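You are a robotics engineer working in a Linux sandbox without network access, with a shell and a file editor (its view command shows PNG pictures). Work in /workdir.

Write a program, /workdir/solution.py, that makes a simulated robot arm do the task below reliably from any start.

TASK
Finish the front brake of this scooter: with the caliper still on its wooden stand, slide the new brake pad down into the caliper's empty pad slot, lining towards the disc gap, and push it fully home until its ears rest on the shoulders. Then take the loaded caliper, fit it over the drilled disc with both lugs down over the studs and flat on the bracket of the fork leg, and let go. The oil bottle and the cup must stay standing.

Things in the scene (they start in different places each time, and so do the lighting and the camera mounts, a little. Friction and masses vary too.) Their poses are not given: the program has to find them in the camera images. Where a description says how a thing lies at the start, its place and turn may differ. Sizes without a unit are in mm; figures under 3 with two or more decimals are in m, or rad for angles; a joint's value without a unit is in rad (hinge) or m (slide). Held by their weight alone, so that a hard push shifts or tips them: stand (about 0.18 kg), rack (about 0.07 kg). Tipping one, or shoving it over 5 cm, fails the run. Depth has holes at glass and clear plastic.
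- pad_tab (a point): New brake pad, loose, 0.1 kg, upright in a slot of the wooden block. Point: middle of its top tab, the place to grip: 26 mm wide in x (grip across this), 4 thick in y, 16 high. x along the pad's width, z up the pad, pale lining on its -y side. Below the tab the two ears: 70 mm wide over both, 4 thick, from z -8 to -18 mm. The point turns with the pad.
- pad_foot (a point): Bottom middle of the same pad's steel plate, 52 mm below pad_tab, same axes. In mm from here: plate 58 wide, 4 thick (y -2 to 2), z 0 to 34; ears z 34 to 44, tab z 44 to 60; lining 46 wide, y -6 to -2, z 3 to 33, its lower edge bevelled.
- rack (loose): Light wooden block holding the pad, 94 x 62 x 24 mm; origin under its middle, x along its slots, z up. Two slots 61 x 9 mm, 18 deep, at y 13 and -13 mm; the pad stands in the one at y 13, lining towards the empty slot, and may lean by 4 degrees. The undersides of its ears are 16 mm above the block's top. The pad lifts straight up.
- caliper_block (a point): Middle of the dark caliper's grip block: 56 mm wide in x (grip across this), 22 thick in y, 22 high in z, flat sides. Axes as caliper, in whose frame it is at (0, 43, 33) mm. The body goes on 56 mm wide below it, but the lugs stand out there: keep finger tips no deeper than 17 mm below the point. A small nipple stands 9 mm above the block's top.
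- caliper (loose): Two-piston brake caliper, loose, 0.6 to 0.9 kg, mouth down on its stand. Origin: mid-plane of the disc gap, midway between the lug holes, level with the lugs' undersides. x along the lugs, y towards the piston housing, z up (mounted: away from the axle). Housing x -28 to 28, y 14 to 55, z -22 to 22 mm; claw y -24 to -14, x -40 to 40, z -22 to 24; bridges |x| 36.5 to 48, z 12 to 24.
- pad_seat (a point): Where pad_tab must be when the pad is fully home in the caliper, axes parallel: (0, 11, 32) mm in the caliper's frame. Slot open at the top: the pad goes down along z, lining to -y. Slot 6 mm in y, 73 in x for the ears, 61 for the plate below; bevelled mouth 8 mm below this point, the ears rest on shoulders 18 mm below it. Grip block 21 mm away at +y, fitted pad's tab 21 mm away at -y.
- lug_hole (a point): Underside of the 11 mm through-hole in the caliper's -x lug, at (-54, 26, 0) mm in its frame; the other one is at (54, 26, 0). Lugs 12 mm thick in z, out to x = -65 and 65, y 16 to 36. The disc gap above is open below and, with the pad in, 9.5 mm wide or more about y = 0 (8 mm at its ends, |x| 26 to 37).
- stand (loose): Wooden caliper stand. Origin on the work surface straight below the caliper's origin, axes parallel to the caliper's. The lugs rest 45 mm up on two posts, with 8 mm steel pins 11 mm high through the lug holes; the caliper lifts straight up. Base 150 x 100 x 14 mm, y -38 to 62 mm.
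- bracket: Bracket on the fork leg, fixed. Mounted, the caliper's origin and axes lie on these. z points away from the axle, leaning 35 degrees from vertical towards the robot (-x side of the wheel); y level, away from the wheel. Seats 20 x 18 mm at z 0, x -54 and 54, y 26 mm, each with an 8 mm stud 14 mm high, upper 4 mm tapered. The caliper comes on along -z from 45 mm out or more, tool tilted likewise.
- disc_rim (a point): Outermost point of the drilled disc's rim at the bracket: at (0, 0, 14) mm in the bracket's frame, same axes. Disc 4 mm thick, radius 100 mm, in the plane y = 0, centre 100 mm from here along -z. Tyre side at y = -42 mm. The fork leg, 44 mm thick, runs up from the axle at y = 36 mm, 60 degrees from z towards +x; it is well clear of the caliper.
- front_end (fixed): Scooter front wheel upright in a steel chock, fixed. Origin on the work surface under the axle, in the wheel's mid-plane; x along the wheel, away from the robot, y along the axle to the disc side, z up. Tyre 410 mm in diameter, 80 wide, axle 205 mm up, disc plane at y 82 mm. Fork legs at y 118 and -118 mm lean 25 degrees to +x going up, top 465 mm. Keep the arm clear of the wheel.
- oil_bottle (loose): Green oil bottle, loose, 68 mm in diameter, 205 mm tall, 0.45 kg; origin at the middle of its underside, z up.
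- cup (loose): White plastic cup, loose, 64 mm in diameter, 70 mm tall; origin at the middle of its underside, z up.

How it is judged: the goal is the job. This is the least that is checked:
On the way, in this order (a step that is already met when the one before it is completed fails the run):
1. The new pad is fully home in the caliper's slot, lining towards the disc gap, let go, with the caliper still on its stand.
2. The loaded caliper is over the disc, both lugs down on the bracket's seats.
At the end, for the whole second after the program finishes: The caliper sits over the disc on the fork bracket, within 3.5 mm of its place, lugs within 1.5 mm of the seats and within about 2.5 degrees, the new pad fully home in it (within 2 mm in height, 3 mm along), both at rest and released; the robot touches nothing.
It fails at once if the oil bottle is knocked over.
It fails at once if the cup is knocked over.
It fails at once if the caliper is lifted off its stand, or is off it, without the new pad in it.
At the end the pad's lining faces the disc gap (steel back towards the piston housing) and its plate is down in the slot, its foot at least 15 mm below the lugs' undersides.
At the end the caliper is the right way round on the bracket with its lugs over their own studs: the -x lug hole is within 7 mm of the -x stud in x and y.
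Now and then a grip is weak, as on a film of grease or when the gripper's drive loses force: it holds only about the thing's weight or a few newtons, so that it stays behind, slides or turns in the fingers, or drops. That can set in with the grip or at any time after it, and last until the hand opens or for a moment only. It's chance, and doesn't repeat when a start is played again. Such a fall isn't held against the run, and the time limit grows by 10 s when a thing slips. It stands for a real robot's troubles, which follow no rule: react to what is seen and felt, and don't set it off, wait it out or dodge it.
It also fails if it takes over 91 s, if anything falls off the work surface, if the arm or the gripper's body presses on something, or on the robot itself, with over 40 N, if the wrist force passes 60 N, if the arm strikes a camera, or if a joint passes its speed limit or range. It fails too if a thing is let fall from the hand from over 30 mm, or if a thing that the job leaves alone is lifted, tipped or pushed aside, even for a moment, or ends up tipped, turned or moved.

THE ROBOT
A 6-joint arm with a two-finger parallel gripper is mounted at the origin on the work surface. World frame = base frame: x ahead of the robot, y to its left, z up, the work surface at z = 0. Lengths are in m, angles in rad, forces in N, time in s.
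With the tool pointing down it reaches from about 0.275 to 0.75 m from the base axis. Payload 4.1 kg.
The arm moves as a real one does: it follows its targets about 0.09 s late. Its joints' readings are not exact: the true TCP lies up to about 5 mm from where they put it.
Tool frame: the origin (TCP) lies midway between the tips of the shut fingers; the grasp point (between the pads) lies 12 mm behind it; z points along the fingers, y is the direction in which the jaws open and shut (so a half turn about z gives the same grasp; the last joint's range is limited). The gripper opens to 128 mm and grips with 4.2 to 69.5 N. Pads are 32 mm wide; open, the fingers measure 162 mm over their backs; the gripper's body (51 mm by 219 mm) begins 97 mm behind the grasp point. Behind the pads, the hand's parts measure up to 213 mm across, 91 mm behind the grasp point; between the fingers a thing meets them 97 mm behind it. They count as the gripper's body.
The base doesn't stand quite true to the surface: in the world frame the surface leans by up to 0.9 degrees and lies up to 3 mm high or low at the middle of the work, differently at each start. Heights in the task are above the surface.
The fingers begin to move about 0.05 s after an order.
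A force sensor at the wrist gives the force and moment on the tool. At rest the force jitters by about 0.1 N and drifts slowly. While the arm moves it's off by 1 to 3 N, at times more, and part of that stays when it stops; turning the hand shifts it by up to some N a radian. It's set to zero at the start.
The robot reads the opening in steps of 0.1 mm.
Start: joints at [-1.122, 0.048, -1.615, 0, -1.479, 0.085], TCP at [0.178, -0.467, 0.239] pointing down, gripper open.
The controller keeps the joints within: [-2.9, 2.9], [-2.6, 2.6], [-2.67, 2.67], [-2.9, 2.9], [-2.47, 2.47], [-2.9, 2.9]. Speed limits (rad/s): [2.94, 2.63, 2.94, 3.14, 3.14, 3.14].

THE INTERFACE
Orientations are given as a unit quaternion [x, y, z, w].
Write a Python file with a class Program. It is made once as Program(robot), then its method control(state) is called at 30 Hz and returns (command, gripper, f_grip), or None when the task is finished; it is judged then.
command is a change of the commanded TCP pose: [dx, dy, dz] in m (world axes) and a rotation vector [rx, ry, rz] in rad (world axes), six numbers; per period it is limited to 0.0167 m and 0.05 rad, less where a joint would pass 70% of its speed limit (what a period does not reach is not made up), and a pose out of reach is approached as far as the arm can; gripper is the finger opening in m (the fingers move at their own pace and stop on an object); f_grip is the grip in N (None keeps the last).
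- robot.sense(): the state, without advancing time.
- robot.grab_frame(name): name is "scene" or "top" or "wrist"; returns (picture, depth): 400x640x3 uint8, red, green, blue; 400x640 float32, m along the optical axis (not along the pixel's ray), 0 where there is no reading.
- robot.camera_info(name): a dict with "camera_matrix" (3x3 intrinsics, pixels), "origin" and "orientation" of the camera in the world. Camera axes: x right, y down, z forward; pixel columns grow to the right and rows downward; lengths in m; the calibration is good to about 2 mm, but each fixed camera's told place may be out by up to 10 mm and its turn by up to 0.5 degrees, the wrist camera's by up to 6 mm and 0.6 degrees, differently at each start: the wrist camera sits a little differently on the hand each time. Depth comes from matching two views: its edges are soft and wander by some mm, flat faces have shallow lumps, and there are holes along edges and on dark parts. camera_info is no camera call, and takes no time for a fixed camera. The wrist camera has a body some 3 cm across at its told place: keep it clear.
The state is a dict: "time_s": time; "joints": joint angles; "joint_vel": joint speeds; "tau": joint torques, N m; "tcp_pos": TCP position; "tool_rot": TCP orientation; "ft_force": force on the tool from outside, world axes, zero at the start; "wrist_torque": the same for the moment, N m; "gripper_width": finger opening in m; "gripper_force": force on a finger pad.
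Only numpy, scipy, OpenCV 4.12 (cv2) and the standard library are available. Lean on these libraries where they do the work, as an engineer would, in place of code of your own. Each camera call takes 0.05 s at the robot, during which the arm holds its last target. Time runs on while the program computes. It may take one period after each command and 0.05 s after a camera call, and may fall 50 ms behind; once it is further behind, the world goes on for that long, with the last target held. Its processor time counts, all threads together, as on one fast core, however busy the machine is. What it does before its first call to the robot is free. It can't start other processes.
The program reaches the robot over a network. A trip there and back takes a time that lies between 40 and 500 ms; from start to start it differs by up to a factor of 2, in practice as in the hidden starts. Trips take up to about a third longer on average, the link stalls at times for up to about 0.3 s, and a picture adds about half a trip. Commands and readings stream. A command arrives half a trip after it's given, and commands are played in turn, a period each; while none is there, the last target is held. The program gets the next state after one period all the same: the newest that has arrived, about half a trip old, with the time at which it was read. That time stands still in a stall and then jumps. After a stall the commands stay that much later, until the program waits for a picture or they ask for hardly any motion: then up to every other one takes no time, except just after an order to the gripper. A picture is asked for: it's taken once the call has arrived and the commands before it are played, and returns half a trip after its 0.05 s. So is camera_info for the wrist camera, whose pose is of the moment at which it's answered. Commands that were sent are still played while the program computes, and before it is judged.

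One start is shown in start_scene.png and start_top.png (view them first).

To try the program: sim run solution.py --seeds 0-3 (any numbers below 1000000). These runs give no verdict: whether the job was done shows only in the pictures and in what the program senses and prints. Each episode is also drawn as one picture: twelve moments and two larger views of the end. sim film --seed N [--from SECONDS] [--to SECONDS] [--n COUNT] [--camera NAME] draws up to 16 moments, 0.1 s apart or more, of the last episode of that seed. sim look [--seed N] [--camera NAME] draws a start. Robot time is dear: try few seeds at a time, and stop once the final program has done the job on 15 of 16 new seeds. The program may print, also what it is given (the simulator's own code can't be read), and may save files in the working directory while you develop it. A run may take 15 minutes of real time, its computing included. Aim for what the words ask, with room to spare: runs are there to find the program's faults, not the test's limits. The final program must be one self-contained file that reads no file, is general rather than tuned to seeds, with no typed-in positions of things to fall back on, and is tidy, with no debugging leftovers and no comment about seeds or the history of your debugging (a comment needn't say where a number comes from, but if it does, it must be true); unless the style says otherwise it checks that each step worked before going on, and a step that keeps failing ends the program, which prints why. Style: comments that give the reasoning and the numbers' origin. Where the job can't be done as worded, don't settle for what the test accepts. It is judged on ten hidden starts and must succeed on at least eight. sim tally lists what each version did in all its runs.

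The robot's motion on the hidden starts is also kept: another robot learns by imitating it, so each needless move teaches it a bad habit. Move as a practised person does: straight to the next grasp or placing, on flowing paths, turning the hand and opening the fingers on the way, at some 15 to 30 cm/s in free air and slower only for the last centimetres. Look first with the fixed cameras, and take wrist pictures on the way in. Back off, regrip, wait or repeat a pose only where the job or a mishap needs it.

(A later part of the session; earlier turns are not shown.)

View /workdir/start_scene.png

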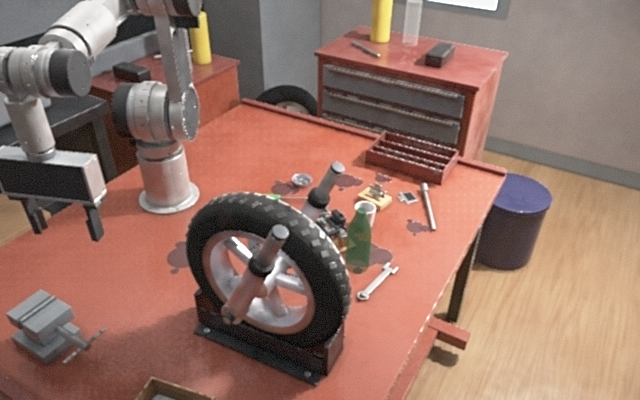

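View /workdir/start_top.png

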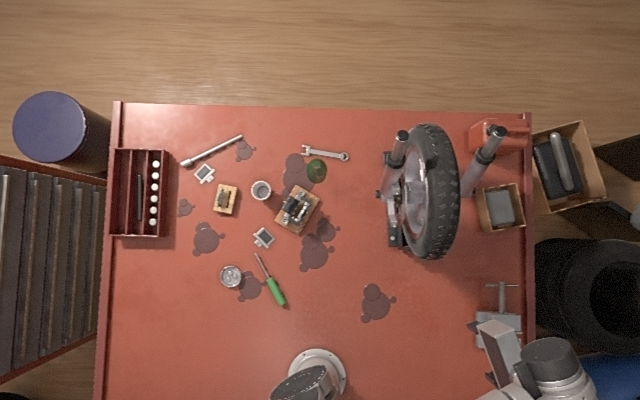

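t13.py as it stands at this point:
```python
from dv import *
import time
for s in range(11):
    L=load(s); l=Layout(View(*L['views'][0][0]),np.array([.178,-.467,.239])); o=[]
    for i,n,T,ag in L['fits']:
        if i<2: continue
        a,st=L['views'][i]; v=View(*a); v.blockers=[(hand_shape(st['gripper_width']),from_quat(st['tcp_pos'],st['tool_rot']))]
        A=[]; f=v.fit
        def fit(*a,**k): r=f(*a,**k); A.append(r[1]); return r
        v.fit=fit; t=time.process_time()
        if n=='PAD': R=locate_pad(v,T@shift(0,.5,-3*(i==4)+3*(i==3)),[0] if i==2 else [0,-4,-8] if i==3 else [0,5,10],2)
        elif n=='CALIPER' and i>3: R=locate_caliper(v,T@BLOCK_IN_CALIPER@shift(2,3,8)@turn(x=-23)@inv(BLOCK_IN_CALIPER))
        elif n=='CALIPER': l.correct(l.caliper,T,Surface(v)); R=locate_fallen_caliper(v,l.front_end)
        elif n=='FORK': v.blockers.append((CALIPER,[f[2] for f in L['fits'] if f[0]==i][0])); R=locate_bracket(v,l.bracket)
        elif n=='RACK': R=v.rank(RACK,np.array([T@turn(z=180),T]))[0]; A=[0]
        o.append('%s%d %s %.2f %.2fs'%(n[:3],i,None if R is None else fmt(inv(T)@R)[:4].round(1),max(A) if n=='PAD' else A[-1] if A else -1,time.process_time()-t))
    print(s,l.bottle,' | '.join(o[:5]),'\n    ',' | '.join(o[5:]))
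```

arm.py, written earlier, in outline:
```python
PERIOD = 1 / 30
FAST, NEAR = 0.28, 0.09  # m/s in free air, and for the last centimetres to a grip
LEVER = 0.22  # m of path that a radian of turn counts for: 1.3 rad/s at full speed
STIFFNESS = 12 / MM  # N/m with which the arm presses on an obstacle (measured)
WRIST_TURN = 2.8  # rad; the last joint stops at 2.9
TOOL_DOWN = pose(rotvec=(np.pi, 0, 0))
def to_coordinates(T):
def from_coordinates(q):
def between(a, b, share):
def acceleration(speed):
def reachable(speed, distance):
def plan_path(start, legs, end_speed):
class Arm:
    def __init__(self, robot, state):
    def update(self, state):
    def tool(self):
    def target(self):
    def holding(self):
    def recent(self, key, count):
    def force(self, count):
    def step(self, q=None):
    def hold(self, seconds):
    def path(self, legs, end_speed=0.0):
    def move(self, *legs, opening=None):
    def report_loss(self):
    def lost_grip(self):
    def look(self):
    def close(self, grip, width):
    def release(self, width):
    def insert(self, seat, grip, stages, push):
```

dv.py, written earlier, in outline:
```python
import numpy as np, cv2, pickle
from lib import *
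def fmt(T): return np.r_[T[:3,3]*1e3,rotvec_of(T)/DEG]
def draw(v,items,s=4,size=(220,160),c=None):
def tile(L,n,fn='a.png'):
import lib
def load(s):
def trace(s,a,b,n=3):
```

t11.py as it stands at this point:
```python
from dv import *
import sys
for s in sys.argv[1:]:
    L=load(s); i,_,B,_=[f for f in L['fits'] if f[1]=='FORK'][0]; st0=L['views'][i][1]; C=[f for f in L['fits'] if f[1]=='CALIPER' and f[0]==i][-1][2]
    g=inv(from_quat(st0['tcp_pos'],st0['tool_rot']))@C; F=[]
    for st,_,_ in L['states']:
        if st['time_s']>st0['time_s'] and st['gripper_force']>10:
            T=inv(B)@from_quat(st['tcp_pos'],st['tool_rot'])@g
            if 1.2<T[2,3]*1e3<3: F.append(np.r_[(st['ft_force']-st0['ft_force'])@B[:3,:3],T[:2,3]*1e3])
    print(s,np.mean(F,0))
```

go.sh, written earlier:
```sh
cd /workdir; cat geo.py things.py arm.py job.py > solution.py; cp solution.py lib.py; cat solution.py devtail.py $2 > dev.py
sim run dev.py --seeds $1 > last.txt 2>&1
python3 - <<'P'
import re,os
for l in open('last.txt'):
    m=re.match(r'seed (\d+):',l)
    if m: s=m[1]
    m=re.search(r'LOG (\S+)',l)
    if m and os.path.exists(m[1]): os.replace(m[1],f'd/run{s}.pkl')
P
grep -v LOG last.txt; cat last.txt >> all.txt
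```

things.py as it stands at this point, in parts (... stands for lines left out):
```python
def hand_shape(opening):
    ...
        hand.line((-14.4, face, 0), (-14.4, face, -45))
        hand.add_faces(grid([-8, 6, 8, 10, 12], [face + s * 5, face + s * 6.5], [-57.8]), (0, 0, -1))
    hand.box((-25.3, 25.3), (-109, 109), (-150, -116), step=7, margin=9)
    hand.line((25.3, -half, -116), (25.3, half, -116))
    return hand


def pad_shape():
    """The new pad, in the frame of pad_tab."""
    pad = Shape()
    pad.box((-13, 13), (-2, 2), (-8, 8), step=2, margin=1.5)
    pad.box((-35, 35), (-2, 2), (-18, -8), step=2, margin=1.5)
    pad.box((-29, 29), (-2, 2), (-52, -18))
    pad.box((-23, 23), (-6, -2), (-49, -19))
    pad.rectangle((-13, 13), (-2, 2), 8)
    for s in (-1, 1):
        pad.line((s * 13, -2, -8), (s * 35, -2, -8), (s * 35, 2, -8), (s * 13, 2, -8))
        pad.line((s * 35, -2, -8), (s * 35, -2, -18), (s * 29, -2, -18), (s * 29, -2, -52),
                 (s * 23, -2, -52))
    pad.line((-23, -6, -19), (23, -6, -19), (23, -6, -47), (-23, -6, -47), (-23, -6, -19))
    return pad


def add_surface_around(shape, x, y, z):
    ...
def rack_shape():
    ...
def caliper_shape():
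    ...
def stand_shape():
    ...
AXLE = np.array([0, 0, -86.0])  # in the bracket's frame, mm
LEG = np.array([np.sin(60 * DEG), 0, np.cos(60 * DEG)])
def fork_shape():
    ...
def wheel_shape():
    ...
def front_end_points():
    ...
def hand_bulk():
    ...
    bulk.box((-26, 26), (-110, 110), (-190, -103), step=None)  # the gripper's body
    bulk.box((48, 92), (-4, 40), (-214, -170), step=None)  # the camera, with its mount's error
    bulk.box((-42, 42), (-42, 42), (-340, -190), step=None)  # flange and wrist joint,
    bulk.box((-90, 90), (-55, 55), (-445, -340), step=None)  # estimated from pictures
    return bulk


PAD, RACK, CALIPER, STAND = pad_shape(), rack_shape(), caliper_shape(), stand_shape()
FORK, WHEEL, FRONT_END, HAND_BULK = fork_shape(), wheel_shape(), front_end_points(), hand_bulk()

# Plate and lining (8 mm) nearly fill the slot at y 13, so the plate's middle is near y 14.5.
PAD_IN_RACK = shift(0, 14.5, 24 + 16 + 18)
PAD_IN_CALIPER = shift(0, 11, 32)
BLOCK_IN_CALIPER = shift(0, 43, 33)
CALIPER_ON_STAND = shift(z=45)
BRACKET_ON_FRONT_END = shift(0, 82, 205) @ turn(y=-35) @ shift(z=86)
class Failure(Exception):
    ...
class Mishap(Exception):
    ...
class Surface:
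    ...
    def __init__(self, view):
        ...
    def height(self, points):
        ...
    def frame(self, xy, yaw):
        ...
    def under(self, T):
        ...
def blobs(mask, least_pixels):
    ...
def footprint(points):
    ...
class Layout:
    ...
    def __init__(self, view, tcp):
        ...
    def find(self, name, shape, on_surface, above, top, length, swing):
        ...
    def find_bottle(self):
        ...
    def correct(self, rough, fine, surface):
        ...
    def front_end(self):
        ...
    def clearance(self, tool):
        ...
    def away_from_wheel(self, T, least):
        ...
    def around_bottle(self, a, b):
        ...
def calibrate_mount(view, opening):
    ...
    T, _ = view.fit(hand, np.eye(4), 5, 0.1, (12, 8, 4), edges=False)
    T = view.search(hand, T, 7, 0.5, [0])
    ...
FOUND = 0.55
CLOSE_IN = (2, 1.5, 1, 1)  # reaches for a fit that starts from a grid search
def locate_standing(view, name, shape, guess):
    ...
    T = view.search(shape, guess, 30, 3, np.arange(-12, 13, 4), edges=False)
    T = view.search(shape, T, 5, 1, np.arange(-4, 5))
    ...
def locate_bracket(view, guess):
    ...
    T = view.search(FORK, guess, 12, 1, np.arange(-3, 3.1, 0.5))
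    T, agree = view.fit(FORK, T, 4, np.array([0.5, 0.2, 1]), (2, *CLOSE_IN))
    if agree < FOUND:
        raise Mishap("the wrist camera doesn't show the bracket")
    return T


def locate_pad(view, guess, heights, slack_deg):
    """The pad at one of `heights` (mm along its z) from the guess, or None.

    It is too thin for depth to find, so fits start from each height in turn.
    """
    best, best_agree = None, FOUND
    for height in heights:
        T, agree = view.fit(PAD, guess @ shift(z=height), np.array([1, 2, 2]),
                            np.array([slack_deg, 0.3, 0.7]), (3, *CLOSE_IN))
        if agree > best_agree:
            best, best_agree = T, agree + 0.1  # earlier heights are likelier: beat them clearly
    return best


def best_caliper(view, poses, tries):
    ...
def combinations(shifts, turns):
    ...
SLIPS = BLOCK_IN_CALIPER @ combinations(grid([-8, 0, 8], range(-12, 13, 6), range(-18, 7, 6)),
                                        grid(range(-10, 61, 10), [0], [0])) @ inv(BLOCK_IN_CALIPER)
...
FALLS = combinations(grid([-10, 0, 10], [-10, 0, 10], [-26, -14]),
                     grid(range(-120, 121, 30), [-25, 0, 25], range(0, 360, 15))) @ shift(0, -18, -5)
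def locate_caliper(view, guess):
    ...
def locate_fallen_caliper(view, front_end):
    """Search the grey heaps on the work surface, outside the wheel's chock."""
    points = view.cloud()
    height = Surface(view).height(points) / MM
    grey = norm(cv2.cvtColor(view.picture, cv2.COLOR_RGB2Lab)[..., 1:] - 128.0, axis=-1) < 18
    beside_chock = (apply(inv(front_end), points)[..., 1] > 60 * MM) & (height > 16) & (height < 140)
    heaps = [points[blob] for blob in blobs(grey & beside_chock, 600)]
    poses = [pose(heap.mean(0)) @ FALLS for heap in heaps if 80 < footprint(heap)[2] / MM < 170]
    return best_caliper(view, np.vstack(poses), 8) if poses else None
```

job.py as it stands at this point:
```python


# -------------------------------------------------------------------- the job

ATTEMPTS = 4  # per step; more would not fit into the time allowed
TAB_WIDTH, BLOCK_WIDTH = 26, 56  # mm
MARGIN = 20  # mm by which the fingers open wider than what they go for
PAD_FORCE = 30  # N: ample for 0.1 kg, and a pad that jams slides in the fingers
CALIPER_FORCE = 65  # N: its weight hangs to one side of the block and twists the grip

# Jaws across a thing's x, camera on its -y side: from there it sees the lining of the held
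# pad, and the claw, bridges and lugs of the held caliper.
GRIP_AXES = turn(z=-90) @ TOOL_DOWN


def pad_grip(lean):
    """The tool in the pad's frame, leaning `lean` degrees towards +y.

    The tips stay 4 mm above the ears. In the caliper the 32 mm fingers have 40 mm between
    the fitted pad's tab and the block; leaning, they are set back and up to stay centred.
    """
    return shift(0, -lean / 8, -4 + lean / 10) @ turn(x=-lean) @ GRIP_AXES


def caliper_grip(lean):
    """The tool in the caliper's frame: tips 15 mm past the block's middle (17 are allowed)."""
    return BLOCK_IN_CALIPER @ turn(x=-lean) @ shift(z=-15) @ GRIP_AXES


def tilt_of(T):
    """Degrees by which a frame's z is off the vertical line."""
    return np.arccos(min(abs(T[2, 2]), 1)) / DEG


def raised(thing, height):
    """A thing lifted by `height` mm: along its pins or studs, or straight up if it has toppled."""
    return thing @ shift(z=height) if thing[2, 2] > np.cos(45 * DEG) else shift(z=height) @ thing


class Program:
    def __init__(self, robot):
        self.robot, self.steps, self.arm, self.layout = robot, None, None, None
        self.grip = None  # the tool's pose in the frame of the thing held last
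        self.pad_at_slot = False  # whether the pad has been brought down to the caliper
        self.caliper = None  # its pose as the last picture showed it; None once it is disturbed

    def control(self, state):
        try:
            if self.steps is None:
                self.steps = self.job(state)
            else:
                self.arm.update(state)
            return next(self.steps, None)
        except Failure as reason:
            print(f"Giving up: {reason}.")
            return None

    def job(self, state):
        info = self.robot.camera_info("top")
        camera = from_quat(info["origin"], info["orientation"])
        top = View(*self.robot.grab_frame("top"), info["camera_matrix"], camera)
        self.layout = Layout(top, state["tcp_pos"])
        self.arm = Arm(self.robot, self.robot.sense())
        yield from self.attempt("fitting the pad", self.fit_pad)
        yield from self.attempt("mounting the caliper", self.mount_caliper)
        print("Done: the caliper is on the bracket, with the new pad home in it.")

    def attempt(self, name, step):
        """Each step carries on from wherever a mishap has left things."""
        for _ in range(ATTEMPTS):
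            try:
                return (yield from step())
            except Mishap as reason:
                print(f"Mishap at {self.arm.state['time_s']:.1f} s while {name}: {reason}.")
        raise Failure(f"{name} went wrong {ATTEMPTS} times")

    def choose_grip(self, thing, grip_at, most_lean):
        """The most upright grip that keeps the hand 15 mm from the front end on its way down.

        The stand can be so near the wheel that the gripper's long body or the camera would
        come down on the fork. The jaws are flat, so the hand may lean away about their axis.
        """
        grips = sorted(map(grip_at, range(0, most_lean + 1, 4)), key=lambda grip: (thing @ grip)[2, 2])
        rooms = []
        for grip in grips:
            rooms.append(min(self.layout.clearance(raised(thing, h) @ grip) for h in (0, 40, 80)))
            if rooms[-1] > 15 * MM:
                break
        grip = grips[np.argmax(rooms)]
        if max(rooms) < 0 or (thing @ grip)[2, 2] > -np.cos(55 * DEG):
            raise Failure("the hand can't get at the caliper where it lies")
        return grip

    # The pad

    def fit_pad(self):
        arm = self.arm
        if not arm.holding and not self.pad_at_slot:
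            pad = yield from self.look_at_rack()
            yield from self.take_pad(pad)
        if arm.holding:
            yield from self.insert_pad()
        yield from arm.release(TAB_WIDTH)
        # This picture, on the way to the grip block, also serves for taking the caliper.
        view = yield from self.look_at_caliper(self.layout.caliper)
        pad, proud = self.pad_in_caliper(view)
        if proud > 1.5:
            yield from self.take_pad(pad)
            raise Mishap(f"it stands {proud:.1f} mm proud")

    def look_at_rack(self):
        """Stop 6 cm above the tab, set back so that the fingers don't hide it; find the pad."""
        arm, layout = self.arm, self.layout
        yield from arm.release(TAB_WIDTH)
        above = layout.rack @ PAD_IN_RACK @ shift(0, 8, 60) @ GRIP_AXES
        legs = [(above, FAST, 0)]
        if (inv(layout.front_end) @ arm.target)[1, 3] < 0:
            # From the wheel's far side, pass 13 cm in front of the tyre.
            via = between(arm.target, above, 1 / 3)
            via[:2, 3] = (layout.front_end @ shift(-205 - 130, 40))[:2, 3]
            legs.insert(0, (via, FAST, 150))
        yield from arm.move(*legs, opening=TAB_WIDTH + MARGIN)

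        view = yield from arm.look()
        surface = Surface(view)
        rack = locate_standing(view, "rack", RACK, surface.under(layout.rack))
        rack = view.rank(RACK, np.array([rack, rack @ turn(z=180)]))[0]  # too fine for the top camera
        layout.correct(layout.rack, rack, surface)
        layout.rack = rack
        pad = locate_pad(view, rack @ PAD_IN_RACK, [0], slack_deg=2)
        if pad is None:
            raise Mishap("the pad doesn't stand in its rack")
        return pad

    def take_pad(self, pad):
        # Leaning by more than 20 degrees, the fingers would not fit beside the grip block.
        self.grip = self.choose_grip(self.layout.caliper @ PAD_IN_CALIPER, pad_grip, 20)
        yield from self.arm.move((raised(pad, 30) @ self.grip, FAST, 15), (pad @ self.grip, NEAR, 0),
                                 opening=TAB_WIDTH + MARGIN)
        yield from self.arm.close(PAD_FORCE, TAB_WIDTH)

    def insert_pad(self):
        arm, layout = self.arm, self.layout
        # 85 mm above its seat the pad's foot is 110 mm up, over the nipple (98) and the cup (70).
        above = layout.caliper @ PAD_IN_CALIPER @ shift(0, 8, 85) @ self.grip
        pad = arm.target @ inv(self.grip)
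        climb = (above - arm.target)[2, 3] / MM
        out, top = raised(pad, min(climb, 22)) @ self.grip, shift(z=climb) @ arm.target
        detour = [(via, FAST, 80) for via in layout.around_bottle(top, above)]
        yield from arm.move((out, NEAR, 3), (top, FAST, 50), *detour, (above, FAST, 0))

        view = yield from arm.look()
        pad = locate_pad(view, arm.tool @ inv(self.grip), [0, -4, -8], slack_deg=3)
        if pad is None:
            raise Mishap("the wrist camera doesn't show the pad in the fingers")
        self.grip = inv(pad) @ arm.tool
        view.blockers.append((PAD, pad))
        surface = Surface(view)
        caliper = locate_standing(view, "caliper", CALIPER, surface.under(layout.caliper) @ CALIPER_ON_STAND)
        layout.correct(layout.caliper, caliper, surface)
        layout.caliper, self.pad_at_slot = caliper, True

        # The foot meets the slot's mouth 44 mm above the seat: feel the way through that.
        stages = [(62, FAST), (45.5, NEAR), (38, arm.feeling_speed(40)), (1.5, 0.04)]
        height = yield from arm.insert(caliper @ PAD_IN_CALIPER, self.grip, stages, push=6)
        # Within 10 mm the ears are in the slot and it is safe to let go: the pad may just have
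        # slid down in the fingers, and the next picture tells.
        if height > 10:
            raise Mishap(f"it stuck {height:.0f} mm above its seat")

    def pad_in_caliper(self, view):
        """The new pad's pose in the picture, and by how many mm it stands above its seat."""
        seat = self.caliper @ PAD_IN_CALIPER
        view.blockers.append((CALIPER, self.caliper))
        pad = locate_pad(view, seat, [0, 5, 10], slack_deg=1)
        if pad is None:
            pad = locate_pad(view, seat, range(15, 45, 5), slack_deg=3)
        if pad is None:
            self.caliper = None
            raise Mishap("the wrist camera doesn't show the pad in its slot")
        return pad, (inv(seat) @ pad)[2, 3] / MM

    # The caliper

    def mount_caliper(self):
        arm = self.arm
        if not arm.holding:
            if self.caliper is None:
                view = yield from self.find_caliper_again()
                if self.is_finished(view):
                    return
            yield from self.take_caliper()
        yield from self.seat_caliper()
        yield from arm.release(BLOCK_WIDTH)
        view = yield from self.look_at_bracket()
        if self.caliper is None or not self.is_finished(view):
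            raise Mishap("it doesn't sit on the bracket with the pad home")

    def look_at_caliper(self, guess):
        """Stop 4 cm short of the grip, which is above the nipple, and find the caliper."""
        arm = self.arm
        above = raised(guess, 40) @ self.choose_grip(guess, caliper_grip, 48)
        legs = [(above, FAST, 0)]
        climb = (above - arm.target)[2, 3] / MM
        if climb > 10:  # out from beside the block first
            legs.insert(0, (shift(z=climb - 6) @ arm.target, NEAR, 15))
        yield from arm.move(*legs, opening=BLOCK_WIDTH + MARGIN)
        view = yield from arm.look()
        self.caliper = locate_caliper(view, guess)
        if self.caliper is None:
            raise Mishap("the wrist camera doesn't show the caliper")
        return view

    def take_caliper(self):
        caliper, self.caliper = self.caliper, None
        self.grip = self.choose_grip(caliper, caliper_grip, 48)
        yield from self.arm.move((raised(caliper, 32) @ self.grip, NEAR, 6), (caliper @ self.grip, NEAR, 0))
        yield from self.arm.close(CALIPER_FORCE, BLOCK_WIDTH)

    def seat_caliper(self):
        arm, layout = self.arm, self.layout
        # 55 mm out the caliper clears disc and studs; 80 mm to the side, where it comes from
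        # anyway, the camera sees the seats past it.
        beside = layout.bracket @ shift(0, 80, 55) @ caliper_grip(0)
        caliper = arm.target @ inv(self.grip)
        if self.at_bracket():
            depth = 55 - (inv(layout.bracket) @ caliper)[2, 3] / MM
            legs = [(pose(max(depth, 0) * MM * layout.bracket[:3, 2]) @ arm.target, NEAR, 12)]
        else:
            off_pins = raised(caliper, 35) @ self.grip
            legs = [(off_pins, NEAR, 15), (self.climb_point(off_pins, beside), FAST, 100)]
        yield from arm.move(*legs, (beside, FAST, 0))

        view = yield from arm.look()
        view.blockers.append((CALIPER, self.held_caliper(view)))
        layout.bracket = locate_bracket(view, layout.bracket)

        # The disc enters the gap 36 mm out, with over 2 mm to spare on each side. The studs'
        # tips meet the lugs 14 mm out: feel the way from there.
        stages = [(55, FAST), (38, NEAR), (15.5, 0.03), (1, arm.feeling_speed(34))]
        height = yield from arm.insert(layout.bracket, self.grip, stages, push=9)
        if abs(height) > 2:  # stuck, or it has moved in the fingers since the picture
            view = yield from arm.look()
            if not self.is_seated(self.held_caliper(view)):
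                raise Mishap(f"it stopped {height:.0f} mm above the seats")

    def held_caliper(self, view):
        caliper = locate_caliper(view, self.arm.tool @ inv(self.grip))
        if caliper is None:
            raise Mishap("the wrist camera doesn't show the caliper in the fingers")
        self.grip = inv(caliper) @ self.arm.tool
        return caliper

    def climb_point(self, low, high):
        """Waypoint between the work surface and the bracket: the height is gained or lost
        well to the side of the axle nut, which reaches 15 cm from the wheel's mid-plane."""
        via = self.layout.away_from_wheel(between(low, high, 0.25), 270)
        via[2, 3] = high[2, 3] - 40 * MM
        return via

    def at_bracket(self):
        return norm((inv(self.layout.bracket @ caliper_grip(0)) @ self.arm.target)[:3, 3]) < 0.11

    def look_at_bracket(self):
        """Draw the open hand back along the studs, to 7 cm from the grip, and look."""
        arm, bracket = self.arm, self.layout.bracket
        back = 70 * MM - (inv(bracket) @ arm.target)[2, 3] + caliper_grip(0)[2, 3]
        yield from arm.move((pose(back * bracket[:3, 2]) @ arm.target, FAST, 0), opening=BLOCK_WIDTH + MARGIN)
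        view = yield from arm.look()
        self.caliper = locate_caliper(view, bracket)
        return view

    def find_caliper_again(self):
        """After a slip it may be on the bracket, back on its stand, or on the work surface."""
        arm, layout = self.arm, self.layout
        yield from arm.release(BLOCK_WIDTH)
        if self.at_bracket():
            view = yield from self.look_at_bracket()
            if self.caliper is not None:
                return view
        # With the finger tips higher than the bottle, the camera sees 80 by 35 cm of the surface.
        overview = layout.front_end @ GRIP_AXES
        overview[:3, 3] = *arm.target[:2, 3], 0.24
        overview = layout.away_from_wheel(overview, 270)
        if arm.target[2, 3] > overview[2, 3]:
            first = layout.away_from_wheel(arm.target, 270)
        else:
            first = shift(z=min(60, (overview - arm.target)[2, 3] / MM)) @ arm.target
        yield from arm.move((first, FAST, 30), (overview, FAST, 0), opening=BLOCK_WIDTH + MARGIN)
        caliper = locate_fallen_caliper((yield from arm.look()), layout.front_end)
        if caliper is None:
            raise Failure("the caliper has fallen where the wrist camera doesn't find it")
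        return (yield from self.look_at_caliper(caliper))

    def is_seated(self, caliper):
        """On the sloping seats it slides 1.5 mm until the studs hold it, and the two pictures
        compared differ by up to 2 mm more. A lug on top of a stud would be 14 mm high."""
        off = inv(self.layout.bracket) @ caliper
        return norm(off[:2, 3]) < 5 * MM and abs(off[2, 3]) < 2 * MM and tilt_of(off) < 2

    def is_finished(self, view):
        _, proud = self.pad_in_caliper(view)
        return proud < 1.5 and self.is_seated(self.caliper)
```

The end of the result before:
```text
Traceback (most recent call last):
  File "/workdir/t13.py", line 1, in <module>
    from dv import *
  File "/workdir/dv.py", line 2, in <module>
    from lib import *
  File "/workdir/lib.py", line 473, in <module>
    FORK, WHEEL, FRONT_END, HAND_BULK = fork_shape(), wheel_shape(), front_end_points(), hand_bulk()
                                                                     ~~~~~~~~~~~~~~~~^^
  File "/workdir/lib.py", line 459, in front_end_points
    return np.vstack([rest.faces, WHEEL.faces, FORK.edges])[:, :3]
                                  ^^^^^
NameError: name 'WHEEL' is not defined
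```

```bash
cd /workdir; sed -i 's/^FORK, WHEEL, FRONT_END, HAND_BULK = .*/FORK, WHEEL, HAND_BULK = fork_shape(), wheel_shape(), hand_bulk()\nFRONT_END = front_end_points()/' things.py; cat geo.py things.py arm.py job.py > lib.py; OMP_NUM_THREADS=1 python3 t13.py
```

```text
0 [ 0.71 -0.  ] RAC2 [ 0.  0. -0.  0.] 0.00 0.00s | PAD2 [ 0.   0.1 -0.4  0.1] 0.86 0.01s | PAD3 [-0.  -0.2  0.5  0. ] 0.96 0.03s | CAL3 [-0.   0.3 -0.2  0.9] 0.76 0.93s | CAL4 [ 0.1  0.1 -0.1  0.2] 0.82 0.07s 
     PAD4 [ 0.3  0.  -0.1 -0. ] 0.84 0.03s | CAL5 [-0.  0. -0.  0.] 0.85 0.06s | FOR5 [-1.4  0.1 -0.3 -0.1] 0.77 0.20s | CAL6 [-0.2 -0.   0.  -0.1] 0.88 0.08s
1 [ 0.73 -0.04] RAC2 [ 0.  0.  0. -0.] 0.00 0.00s | PAD2 [ 0.   0.1 -0.8  0.1] 0.77 0.01s | PAD3 [ 0.3 -0.2  0.5  0.1] 0.88 0.03s | CAL3 [-0.   0.1 -0.3  0.3] 0.30 0.67s | CAL4 [-0.1  0.1 -0.2  0. ] 0.80 0.07s 
     PAD4 [ 0.1  0.  -0.3  0. ] 0.85 0.03s | CAL5 [ 0.  -0.   0.  -0.1] 0.73 0.07s | FOR5 [-1.5 -1.1 -0.7  0.3] 0.75 0.21s | CAL6 [-0. -0.  0. -0.] 0.86 0.07s
2 [ 0.76 -0.02] RAC2 [0. 0. 0. 0.] 0.00 0.00s | PAD2 [-0.   0.1 -0.7  0.1] 0.86 0.01s | PAD3 [ 0.  -0.3  0.8  0.1] 0.98 0.02s | CAL3 [-0.1  0.1  0.4  1. ] 0.35 0.91s | CAL4 [-0.   0.1 -0.   0.2] 0.77 0.08s 
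     PAD4 [ 0.5  0.1 -0.6  0. ] 0.84 0.04s | CAL5 [-0.  0. -0.  0.] 0.88 0.07s | FOR5 [-1.  -0.6  0.1  0.2] 0.77 0.21s | CAL6 [-0.1 -0.   0.   0. ] 0.91 0.08s
3 [0.64 0.07] RAC2 [ 0.  0. -0. -0.] 0.00 0.00s | PAD2 [ 0.1  0.1 -0.7  0.1] 0.88 0.01s | PAD3 [ 0.2 -0.3  0.9  0.2] 1.00 0.03s | CAL3 [-0.   0.4 -0.1  1.6] 0.74 0.66s | CAL4 [ 0.1  0.1 -0.2  0.2] 0.77 0.07s 
     PAD4 [ 0.2  0.  -0.4 -0. ] 0.77 0.03s | CAL5 [0.1 0.  0.  0.1] 0.73 0.06s | FOR5 [-0.8 -1.4 -0.5  0.4] 0.75 0.21s | CAL6 [-0.1 -0.1  0.  -0. ] 0.87 0.07s
4 [0.75 0.23] RAC2 [-0.  0.  0.  0.] 0.00 0.00s | PAD2 [-0.1  0.1 -0.6  0.1] 0.86 0.01s | PAD3 [-0.1  1.6 -4.7 -0.5] 0.91 0.03s | CAL3 [-0.3  0.2 -0.1  0.7] 0.32 0.72s | CAL4 [ 0.1  0.  -0.1  0. ] 0.82 0.07s 
     PAD4 [ 0.2  0.1 -0.4  0. ] 0.86 0.03s | CAL5 [ 0.1 -0.   0.1 -0. ] 0.74 0.06s | FOR5 [-0.2 -1.  -0.2  0.5] 0.74 0.19s | CAL6 [-0.1  0.  -0.1  0.1] 0.83 0.07s
5 [0.75 0.05] RAC2 [ 0.  0.  0. -0.] 0.00 0.00s | PAD2 [-0.   0.1 -0.6  0. ] 0.94 0.01s | PAD3 [ 0.1  0.2 -0.5 -0.1] 1.00 0.03s | CAL3 [-0.   0.2 -0.1  0.7] 0.22 0.67s | CAL4 [ 0.   0.1 -0.2  0.1] 0.85 0.07s 
     PAD4 [ 1.6 -0.  -0.1 -0. ] 0.80 0.03s | CAL5 [-0.  0. -0.  0.] 0.76 0.06s | FOR5 [-1.5 -0.3 -0.5  0.2] 0.77 0.19s | CAL6 [-3.8  0.  -0.   0. ] 0.83 0.07s
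6 [0.74 0.05] RAC2 [ 0. -0.  0.  0.] 0.00 0.00s | PAD2 [ 0.   0.2 -0.9  0.2] 0.69 0.01s | PAD3 [ 0.1 -0.2  0.5  0.1] 0.96 0.03s | CAL3 None 0.18 0.68s | CAL4 [-0.   0.1 -0.   0.3] 0.84 0.07s 
     PAD4 [ 0.   0.  -0.2 -0. ] 0.77 0.03s | CAL5 [-0.   0.1 -0.2  0.3] 0.88 0.07s | FOR5 [-0.5  0.1 -0.  -0.1] 0.79 0.22s | CAL6 [-0.  -0.   0.  -0.1] 0.85 0.08s
7 [0.65 0.22] RAC2 [ 0. -0. -0.  0.] 0.00 0.00s | PAD2 [-0.   0.1 -0.7  0. ] 0.81 0.01s | PAD3 [ 0.1  0.1 -0.2 -0. ] 0.90 0.02s | CAL3 [ 0.1  0.2 -0.1  0.6] 0.26 0.70s 
     
8 [0.75 0.21] RAC2 [ 0.  0. -0.  0.] 0.00 0.00s | PAD2 [-0.   0.  -0.2  0.2] 0.73 0.01s | PAD3 [ 0.1 -0.4  1.1  0.2] 0.98 0.02s | CAL3 [-0.   0.5  0.1  1.2] 0.40 0.75s | CAL4 [-0.   0.1  0.   0.2] 0.91 0.07s 
     PAD4 [-0.   0.1 -0.6  0. ] 0.76 0.04s | CAL5 [ 0.  0. -0.  0.] 0.83 0.07s | FOR5 [ 0.2 -1.  -0.2  0.5] 0.82 0.21s | CAL6 [-0.  0. -0.  0.] 0.88 0.07s
9 [0.74 0.05] RAC2 [ 0.  0.  0. -0.] 0.00 0.00s | PAD2 [-0.1  0.2 -0.9 -0. ] 0.75 0.01s | PAD3 [ 0.1 -0.3  0.9  0.1] 0.92 0.03s | CAL3 [-0.1  0.3 -0.3  0.6] 0.73 0.73s | CAL4 [-0.1  0.2 -0.4  0.4] 0.81 0.08s 
     PAD4 [ 0.2  0.1 -0.5  0. ] 0.74 0.03s | CAL5 [-0.  0. -0.  0.] 0.74 0.07s | FOR5 [-0.8 -0.9 -0.5  0.4] 0.77 0.22s | CAL6 [-0.2  0.  -0.1  0.1] 0.85 0.08s
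10 [0.75 0.1 ] RAC2 [ 0. -0.  0. -0.] 0.00 0.00s | PAD2 [ 0.2  0.2 -1.   0.2] 0.81 0.01s | PAD3 [ 0.1  0.5 -1.4 -0.2] 0.73 0.03s | CAL3 [-0.3  0.2 -0.6  0.3] 0.75 0.99s | CAL4 [-0.  -0.1 -0.3 -0.4] 0.76 0.07s 
     PAD4 [ 0.   0.1 -0.6 -0. ] 0.72 0.03s | CAL5 [ 0.  0. -0.  0.] 0.81 0.07s | FOR5 [-1.1  0.2  0.  -0.3] 0.76 0.21s | CAL6 [-0.5  0.  -0.1  0.1] 0.88 0.07s
```

```bash
cd /workdir; cat > ed.py <<'E'
def edit(fn,*pairs):
    s=open(fn).read()
    for a,b in zip(pairs[::2],pairs[1::2]):
        assert a in s,a
        s=s.replace(a,b)
    open(fn,'w').write(s)
E
python3 - <<'E'
from ed import edit
edit('things.py','''def pad_shape():
    """The new pad, in the frame of pad_tab."""
    pad = Shape()
    pad.box((-13, 13), (-2, 2), (-8, 8), step=2, margin=1.5)
    pad.box((-35, 35), (-2, 2), (-18, -8), step=2, margin=1.5)
    pad.box((-29, 29), (-2, 2), (-52, -18))
    pad.box((-23, 23), (-6, -2), (-49, -19))
''','''def pad_shape(face_step):
    """The new pad, in the frame of pad_tab."""
    pad = Shape()
    pad.box((-13, 13), (-2, 2), (-8, 8), face_step, margin=1.5)  # tab
    pad.box((-35, 35), (-2, 2), (-18, -8), face_step, margin=1.5)  # ears
    pad.box((-29, 29), (-2, 2), (-52, -18), step=None)  # plate
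    pad.box((-23, 23), (-6, -2), (-49, -19), step=None)  # lining; its bevel starts near z -47
''','PAD, RACK, CALIPER, STAND = pad_shape(), rack_shape()','''PAD = pad_shape(face_step=2)
HELD_PAD = pad_shape(face_step=None)  # in free air its depth blurs into the far background
RACK, CALIPER, STAND = rack_shape()''',
'def locate_pad(view, guess, heights, slack_deg):','def locate_pad(view, shape, guess, heights, slack_mm, lean_deg):',
'''view.fit(PAD, guess @ shift(z=height), np.array([1, 2, 2]),
                            np.array([slack_deg, 0.3, 0.7])''','''view.fit(shape, guess @ shift(z=height), np.array(slack_mm),
                            np.array([lean_deg, 0.3, 0.7])''','np.vstack(poses), 8)','np.vstack(poses), 12)')
edit('job.py','locate_pad(view, rack @ PAD_IN_RACK, [0], slack_deg=2)','locate_pad(view, PAD, rack @ PAD_IN_RACK, [0], slack_mm=(1.5, 3, 0.2), lean_deg=2)',
'''        pad = locate_pad(view, arm.tool @ inv(self.grip), [0, -4, -8], slack_deg=3)''','''        # Seen from the camera, lower and further forward look alike; only lower is likely.
        pad = locate_pad(view, HELD_PAD, arm.tool @ inv(self.grip), [0, -4, -8],
                         slack_mm=(0.2, 0.3, 2), lean_deg=2)''',
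'locate_pad(view, seat, [0, 5, 10], slack_deg=1)','locate_pad(view, PAD, seat, [0, 5, 10], slack_mm=(1, 1, 3), lean_deg=1)',
'locate_pad(view, seat, range(15, 45, 5), slack_deg=3)','locate_pad(view, PAD, seat, range(15, 45, 5), slack_mm=(1, 3, 3), lean_deg=3)',
'''        caliper = locate_fallen_caliper((yield from arm.look()), layout.front_end)
''','''        view = yield from arm.look()
        caliper = locate_caliper(view, layout.caliper)
        if caliper is None:
            caliper = locate_fallen_caliper(view, layout.front_end)
''')
E
cat geo.py things.py arm.py job.py > lib.py
cat > mc.py <<'E'
from dv import *
import sys
for s in range(11):
    L=load(s); a,st=L['views'][3]; v=View(*a); tool=from_quat(st['tcp_pos'],st['tool_rot']); v.blockers=[(hand_shape(st['gripper_width']),tool)]
    if len(sys.argv)>1: print(s,[fmt(pad_grip(0)@inv(tool)@locate_pad(v,HELD_PAD,tool@inv(pad_grip(0))@shift(z=d),[0,-4,-8],(.2,.3,2),2))[:4] for d in(0,6)])
rng=np.random.default_rng(0)
class V: 
    def __init__(s): s.blockers=[]
    def rank(s,a,p): return p
class S(Surface):
    def __init__(s,v): s.plane=np.zeros(3)
lib.Surface=S; lib.locate_standing=lambda v,n,s,g:g; lib.locate_bracket=lib.locate_caliper=lambda v,g:g; lib.locate_pad=lambda v,s,g,*a,**k:g
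class A(Arm):
    def __init__(s): s.command=from_quat([.178,-.467,.239],[.8233,-.5675,0,0]); s.sag=np.zeros(6); s.opening=.128; s.grip=None; s.held_width=None; s.reaction=.5
    tool=property(lambda s:s.command)
    def lost_grip(s): return False
    def look(s): yield s.step(); return V()
    def close(s,g,w): s.held_width=s.opening=w*MM; yield s.step()
    def release(s,w): s.held_width=None; yield s.step()
    def insert(s,seat,grip,st,push): yield from s.move((seat@shift(z=st[0][0])@grip,FAST,12),(seat@grip,NEAR,0)); return 0
res=[]
for k in range(120):
    W=shift(rng.uniform(490,660),rng.uniform(-360,-190))@turn(z=rng.uniform(-9,9)); C=shift(rng.uniform(450,600),rng.uniform(-90,160),45)@turn(z=rng.uniform(-48,48)); c=fmt(inv(W)@C)
    if c[1]<180: continue
    l=Layout.__new__(Layout); l.bracket=W@BRACKET_ON_FRONT_END; l.caliper=C; l.rack=shift(rng.uniform(400,600),rng.uniform(180,400))@turn(z=rng.uniform(-30,30)); l.bottle=None
    p=Program(None); p.layout=l; p.arm=A(); m=[1,1,1]; n=0; rmin=1; mx=0
    try:
        for g in(p.fit_pad,p.mount_caliper):
            for cmd in g():
                n+=1; mx=max(mx,norm(cmd[0][:3])/.0167,norm(cmd[0][3:])/.05)
                if n%6: continue
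                T=p.arm.command; rmin=min(rmin,norm(T[:2,3])); m[0]=min(m[0],l.clearance(T)); far=norm((inv(l.bracket@caliper_grip(0))@T)[:2,3])>.02
                if far:
                    m[1]=min(m[1],hand_shape(p.arm.opening).distance(apply(inv(T)@l.bracket,FRONT_END)))
                    if p.arm.held_width==.056: m[2]=min(m[2],CALIPER.distance(apply(p.grip@inv(T)@l.bracket,FRONT_END)))
        e=''
    except Failure as x: e=x
    res.append(m+[rmin,mx/1e3])
    if e or min(m)<.015: print(c[[0,1,5]],np.array(m)*1e3,e)
print(len(res),np.min(res,0)*1e3,np.max(res,0)[-1]*1e3)
E
time OMP_NUM_THREADS=1 python3 mc.py 1
```

```text
0 [array([ 0.  , -0.03, -0.69, -0.38]), array([-0.  , -0.12, -0.33, -0.41])]
1 [array([ 0.02, -0.1 , -1.99,  0.33]), array([ 0.02, -0.18, -1.22,  0.17])]
2 [array([ 0.02, -0.01, -0.13, -0.54]), array([ 0.01, -0.09,  0.21, -0.55])]
3 [array([ 0.05, -0.07, -1.06, -0.55]), array([ 0.04, -0.16, -0.69, -0.55])]
4 [array([ 0.03, -0.11, -1.95, -0.25]), array([ 0.02, -0.21, -1.55, -0.28])]
5 [array([ 0.03, -0.01, -0.73, -0.25]), array([ 0.03, -0.11, -0.32, -0.24])]
6 [array([-0.01, -0.09, -1.33, -0.74]), array([-0.  , -0.17, -0.96, -0.72])]
7 [array([ 0.01, -0.06, -1.12, -0.26]), array([ 0.01, -0.15, -0.76, -0.25])]
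8 [array([ 0.03, -0.03, -0.33, -0.93]), array([ 0.03, -0.11,  0.03, -0.94])]
9 [array([-0.  , -0.07, -1.2 , -0.13]), array([-0.  , -0.17, -0.81, -0.07])]
10 [array([-0.01, -0.08, -1.98, -0.44]), array([-0.01, -0.17, -1.6 , -0.43])]
[-142.67  187.67  -45.86] [6.5 7.5 8.3] 
110 [  6.5    7.5    8.3  231.31   0.55] 0.7774080557068023

real	0m45.832s
user	0m44.989s
sys	0m0.110s
```

```bash
cd /workdir; python3 -c "
from dv import *
for s in (0,5,6,8,9):
    L=load(s); S=[x[0] for x in L['states']]; k=np.argmin([norm(x['tcp_pos'][:2]) for x in S]); print(s,fmt([f[2] for f in L['fits'] if f[1]=='WHEEL'][0]@inv(BRACKET_ON_FRONT_END)),norm(S[k]['tcp_pos'][:2]),S[k]['tcp_pos'],S[k]['joints'],np.abs([x['joints'] for x in S]).max(0))
"; sh go.sh 7; sh go.sh 11-16; python3 t11.py 7 11 12 13 14 15 16
```

```text
0 [ 647.07 -256.11    3.11    0.6     0.07    2.69] 0.34698780142348 [ 0.34 -0.06  0.18] [-0.07 -0.37 -2.1   0.   -1.41  1.14] [1.12 0.46 2.11 0.27 1.48 2.04]
5 [ 583.96 -351.59   -6.57    1.4    -0.     -3.63] 0.3192478540729364 [ 0.31 -0.09  0.18] [-0.14 -0.46 -2.17  0.01 -1.43  1.19] [1.12 0.48 2.18 0.34 1.48 2.25]
6 [ 514.55 -328.44    1.93    0.05    0.5     2.01] 0.3054614426641626 [ 0.26 -0.16  0.18] [-0.39 -0.51 -2.2  -0.   -1.45  1.08] [1.12 0.71 2.2  0.37 1.48 2.41]
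8 [ 513.88 -128.22    6.     -0.61    0.29    3.56] 0.22239948045343394 [ 0.21 -0.07  0.19] [-0.14 -0.82 -2.34 -0.   -1.62  1.04] [1.12 0.89 2.34 0.29 1.62 2.06]
9 [ 662.12 -288.48   -4.22    0.64    0.49    0.14] 0.37846718653344313 [ 0.37 -0.1   0.17] [-0.14 -0.27 -2.05 -0.   -1.36  1.11] [1.12 0.37 2.05 0.24 1.48 2.37]
seed 7: ran (35.9 s, 0.68 s of it while the program computed)
  peaks (forces smoothed over 0.04 s; joint_speed as a share of its limit): {'wrist_N': 24.23, 'joint_speed': 0.36}
  printed:
      t 17.5 stop height 0.1 grip [0.0, -2.8, -2.2, -20.1, 0.0, -0.0]
      proud -0.6 
      t 31.8 stop height 0.3 grip [-0.7, 40.5, 18.3, -8.2, -0.3, 0.1]
      proud -1.6 caliper on bracket [-2.1, -0.3, 0.3, -0.0, 0.1, -0.4]
      agree han1:0.91 RAC2:0.84 PAD2:0.79 HEL3:0.94 CAL3:0.87 CAL4:0.81 PAD4:0.80 CAL5:0.77 FOR5:0.77 CAL6:0.79 PAD6:0.80
    Done: the caliper is on the bracket, with the new pad home in it.
seed 7 drawn, picture: /workdir/pics/film_20_7.png
1 run
seed 11: ran (47.8 s, 0.85 s of it while the program computed)
  peaks (forces smoothed over 0.04 s; joint_speed as a share of its limit): {'wrist_N': 22.06, 'joint_speed': 0.37}
  printed:
      t 18.9 stop height -2.2 grip [-0.0, 0.1, -1.9, 0.1, 0.0, -0.0]
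      proud -0.4 
    Mishap at 24.9 s while mounting the caliper: it slipped out of the fingers.
      proud -0.2 
      t 43.5 stop height -1.1 grip [-0.5, 42.5, 18.2, 0.3, -0.0, -0.2]
      proud -0.6 caliper on bracket [-2.4, -1.9, -0.6, -0.1, 0.1, 0.4]
      agree han1:0.98 RAC2:0.77 PAD2:0.86 HEL3:0.96 CAL3:0.91 CAL4:0.78 PAD4:0.77 CAL5:0.93 CAL6:0.89 PAD6:0.80 CAL7:0.80 FOR7:0.67 CAL8:0.80 PAD8:0.72
    Done: the caliper is on the bracket, with the new pad home in it.
seed 12: ran (34.08 s, 0.76 s of it while the program computed)
  peaks (forces smoothed over 0.04 s; joint_speed as a share of its limit): {'wrist_N': 22.58, 'joint_speed': 0.35}
  printed:
      t 16.9 stop height -1.7 grip [-0.0, 0.1, -2.4, 0.4, -0.0, -0.1]
      proud -0.3 
      t 30.1 stop height 0.1 grip [-0.2, 43.2, 17.8, -0.2, -0.6, -0.3]
      proud -0.8 caliper on bracket [-1.6, -0.3, 0.2, -0.2, 0.4, -0.3]
      agree han1:0.97 RAC2:0.84 PAD2:0.82 HEL3:0.98 CAL3:0.89 CAL4:0.81 PAD4:0.75 CAL5:0.81 FOR5:0.82 CAL6:0.81 PAD6:0.85
    Done: the caliper is on the bracket, with the new pad home in it.
seed 13: ran (35.08 s, 0.77 s of it while the program computed)
  peaks (forces smoothed over 0.04 s; joint_speed as a share of its limit): {'wrist_N': 25.86, 'joint_speed': 0.36}
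  printed:
      t 17.1 stop height -1.0 grip [-0.0, 0.1, -3.0, 0.4, 0.0, 0.1]
      proud -0.4 
      t 30.9 stop height 0.2 grip [-0.3, 42.9, 17.6, 0.0, -0.0, -0.1]
      proud -0.9 caliper on bracket [-3.1, -0.4, -0.0, 0.0, 0.3, -0.5]
      agree han1:0.91 RAC2:0.67 PAD2:0.91 HEL3:0.94 CAL3:0.82 CAL4:0.85 PAD4:0.76 CAL5:0.78 FOR5:0.82 CAL6:0.86 PAD6:0.77
    Done: the caliper is on the bracket, with the new pad home in it.
seed 14: ran (33.49 s, 0.77 s of it while the program computed)
  peaks (forces smoothed over 0.04 s; joint_speed as a share of its limit): {'wrist_N': 24.52, 'joint_speed': 0.44}
  printed:
      t 16.5 stop height -1.9 grip [0.0, 0.1, -2.5, 0.2, -0.0, -0.1]
      proud -0.5 
      t 29.6 stop height 0.0 grip [-0.4, 43.0, 18.8, 0.8, -0.5, -0.2]
      proud -1.2 caliper on bracket [-1.8, -0.8, 0.1, -0.3, 0.5, -0.6]
      agree han1:0.98 RAC2:0.90 PAD2:0.78 HEL3:0.96 CAL3:0.84 CAL4:0.75 PAD4:0.84 CAL5:0.72 FOR5:0.74 CAL6:0.76 PAD6:0.76
    Done: the caliper is on the bracket, with the new pad home in it.
seed 15: ran (34.08 s, 0.78 s of it while the program computed)
  peaks (forces smoothed over 0.04 s; joint_speed as a share of its limit): {'wrist_N': 22.84, 'joint_speed': 0.4}
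  printed:
      t 16.8 stop height -1.8 grip [-0.0, 0.1, -2.4, 0.6, 0.0, -0.1]
      proud -0.1 
      t 30.1 stop height -0.2 grip [-0.3, 42.8, 18.4, 0.6, -0.2, -0.3]
      proud -0.5 caliper on bracket [-0.8, -0.9, 0.5, -0.7, 0.4, -0.2]
      agree han1:0.91 RAC2:0.91 PAD2:0.89 HEL3:0.94 CAL3:0.73 CAL4:0.77 PAD4:0.86 CAL5:0.69 FOR5:0.79 CAL6:0.80 PAD6:0.79
    Done: the caliper is on the bracket, with the new pad home in it.
seed 16: ran (43.23 s, 1.02 s of it while the program computed)
  peaks (forces smoothed over 0.04 s; joint_speed as a share of its limit): {'wrist_N': 50.99, 'joint_speed': 0.38}
  printed:
      t 19.2 stop height -1.1 grip [-0.0, -0.1, -3.4, -1.3, -0.0, 0.2]
      proud -0.7 
      t 29.2 stop height 51.2 grip [-0.5, 43.1, 18.2, -0.1, -0.1, -0.0]
    Mishap at 30.1 s while mounting the caliper: it stopped 51 mm above the seats.
      t 39.0 stop height 0.3 grip [-0.3, 37.5, 22.7, -21.2, -0.3, -0.0]
      proud -0.6 caliper on bracket [-1.5, 0.9, 0.4, -0.1, 0.6, -0.5]
      agree han1:0.97 RAC2:0.93 PAD2:0.66 HEL3:0.96 CAL3:0.79 CAL4:0.84 PAD4:0.82 CAL5:0.75 FOR5:0.81 CAL6:0.69 CAL7:0.59 FOR7:0.79 CAL8:0.85 PAD8:0.89
    Done: the caliper is on the bracket, with the new pad home in it.
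seed 11 drawn, picture: /workdir/pics/film_26_11.png
seed 12 drawn, picture: /workdir/pics/film_26_12.png
seed 13 drawn, picture: /workdir/pics/film_26_13.png
seed 14 drawn, picture: /workdir/pics/film_26_14.png
seed 15 drawn, picture: /workdir/pics/film_26_15.png
seed 16 drawn, picture: /workdir/pics/film_26_16.png
6 run
7 [-0.12  0.04 -0.21  0.05 -0.11]
11 [-1.36 -5.99  1.05 -0.73 -0.76]
12 [-0.14 -0.09  0.25 -0.04 -0.2 ]
13 [ 0.23 -0.41  0.24 -0.07 -0.17]
14 [-0.07 -0.22  0.13 -0.02 -0.15]
15 [ 0.06 -0.42  0.08 -0.02 -0.11]
16 nan
numpy/_core/fromnumeric.py:3860: RuntimeWarning: Mean of empty slice.
  return _methods._mean(a, axis=axis, dtype=dtype,
numpy/_core/_methods.py:144: RuntimeWarning: invalid value encountered in scalar divide
  ret = ret.dtype.type(ret / rcount)
```

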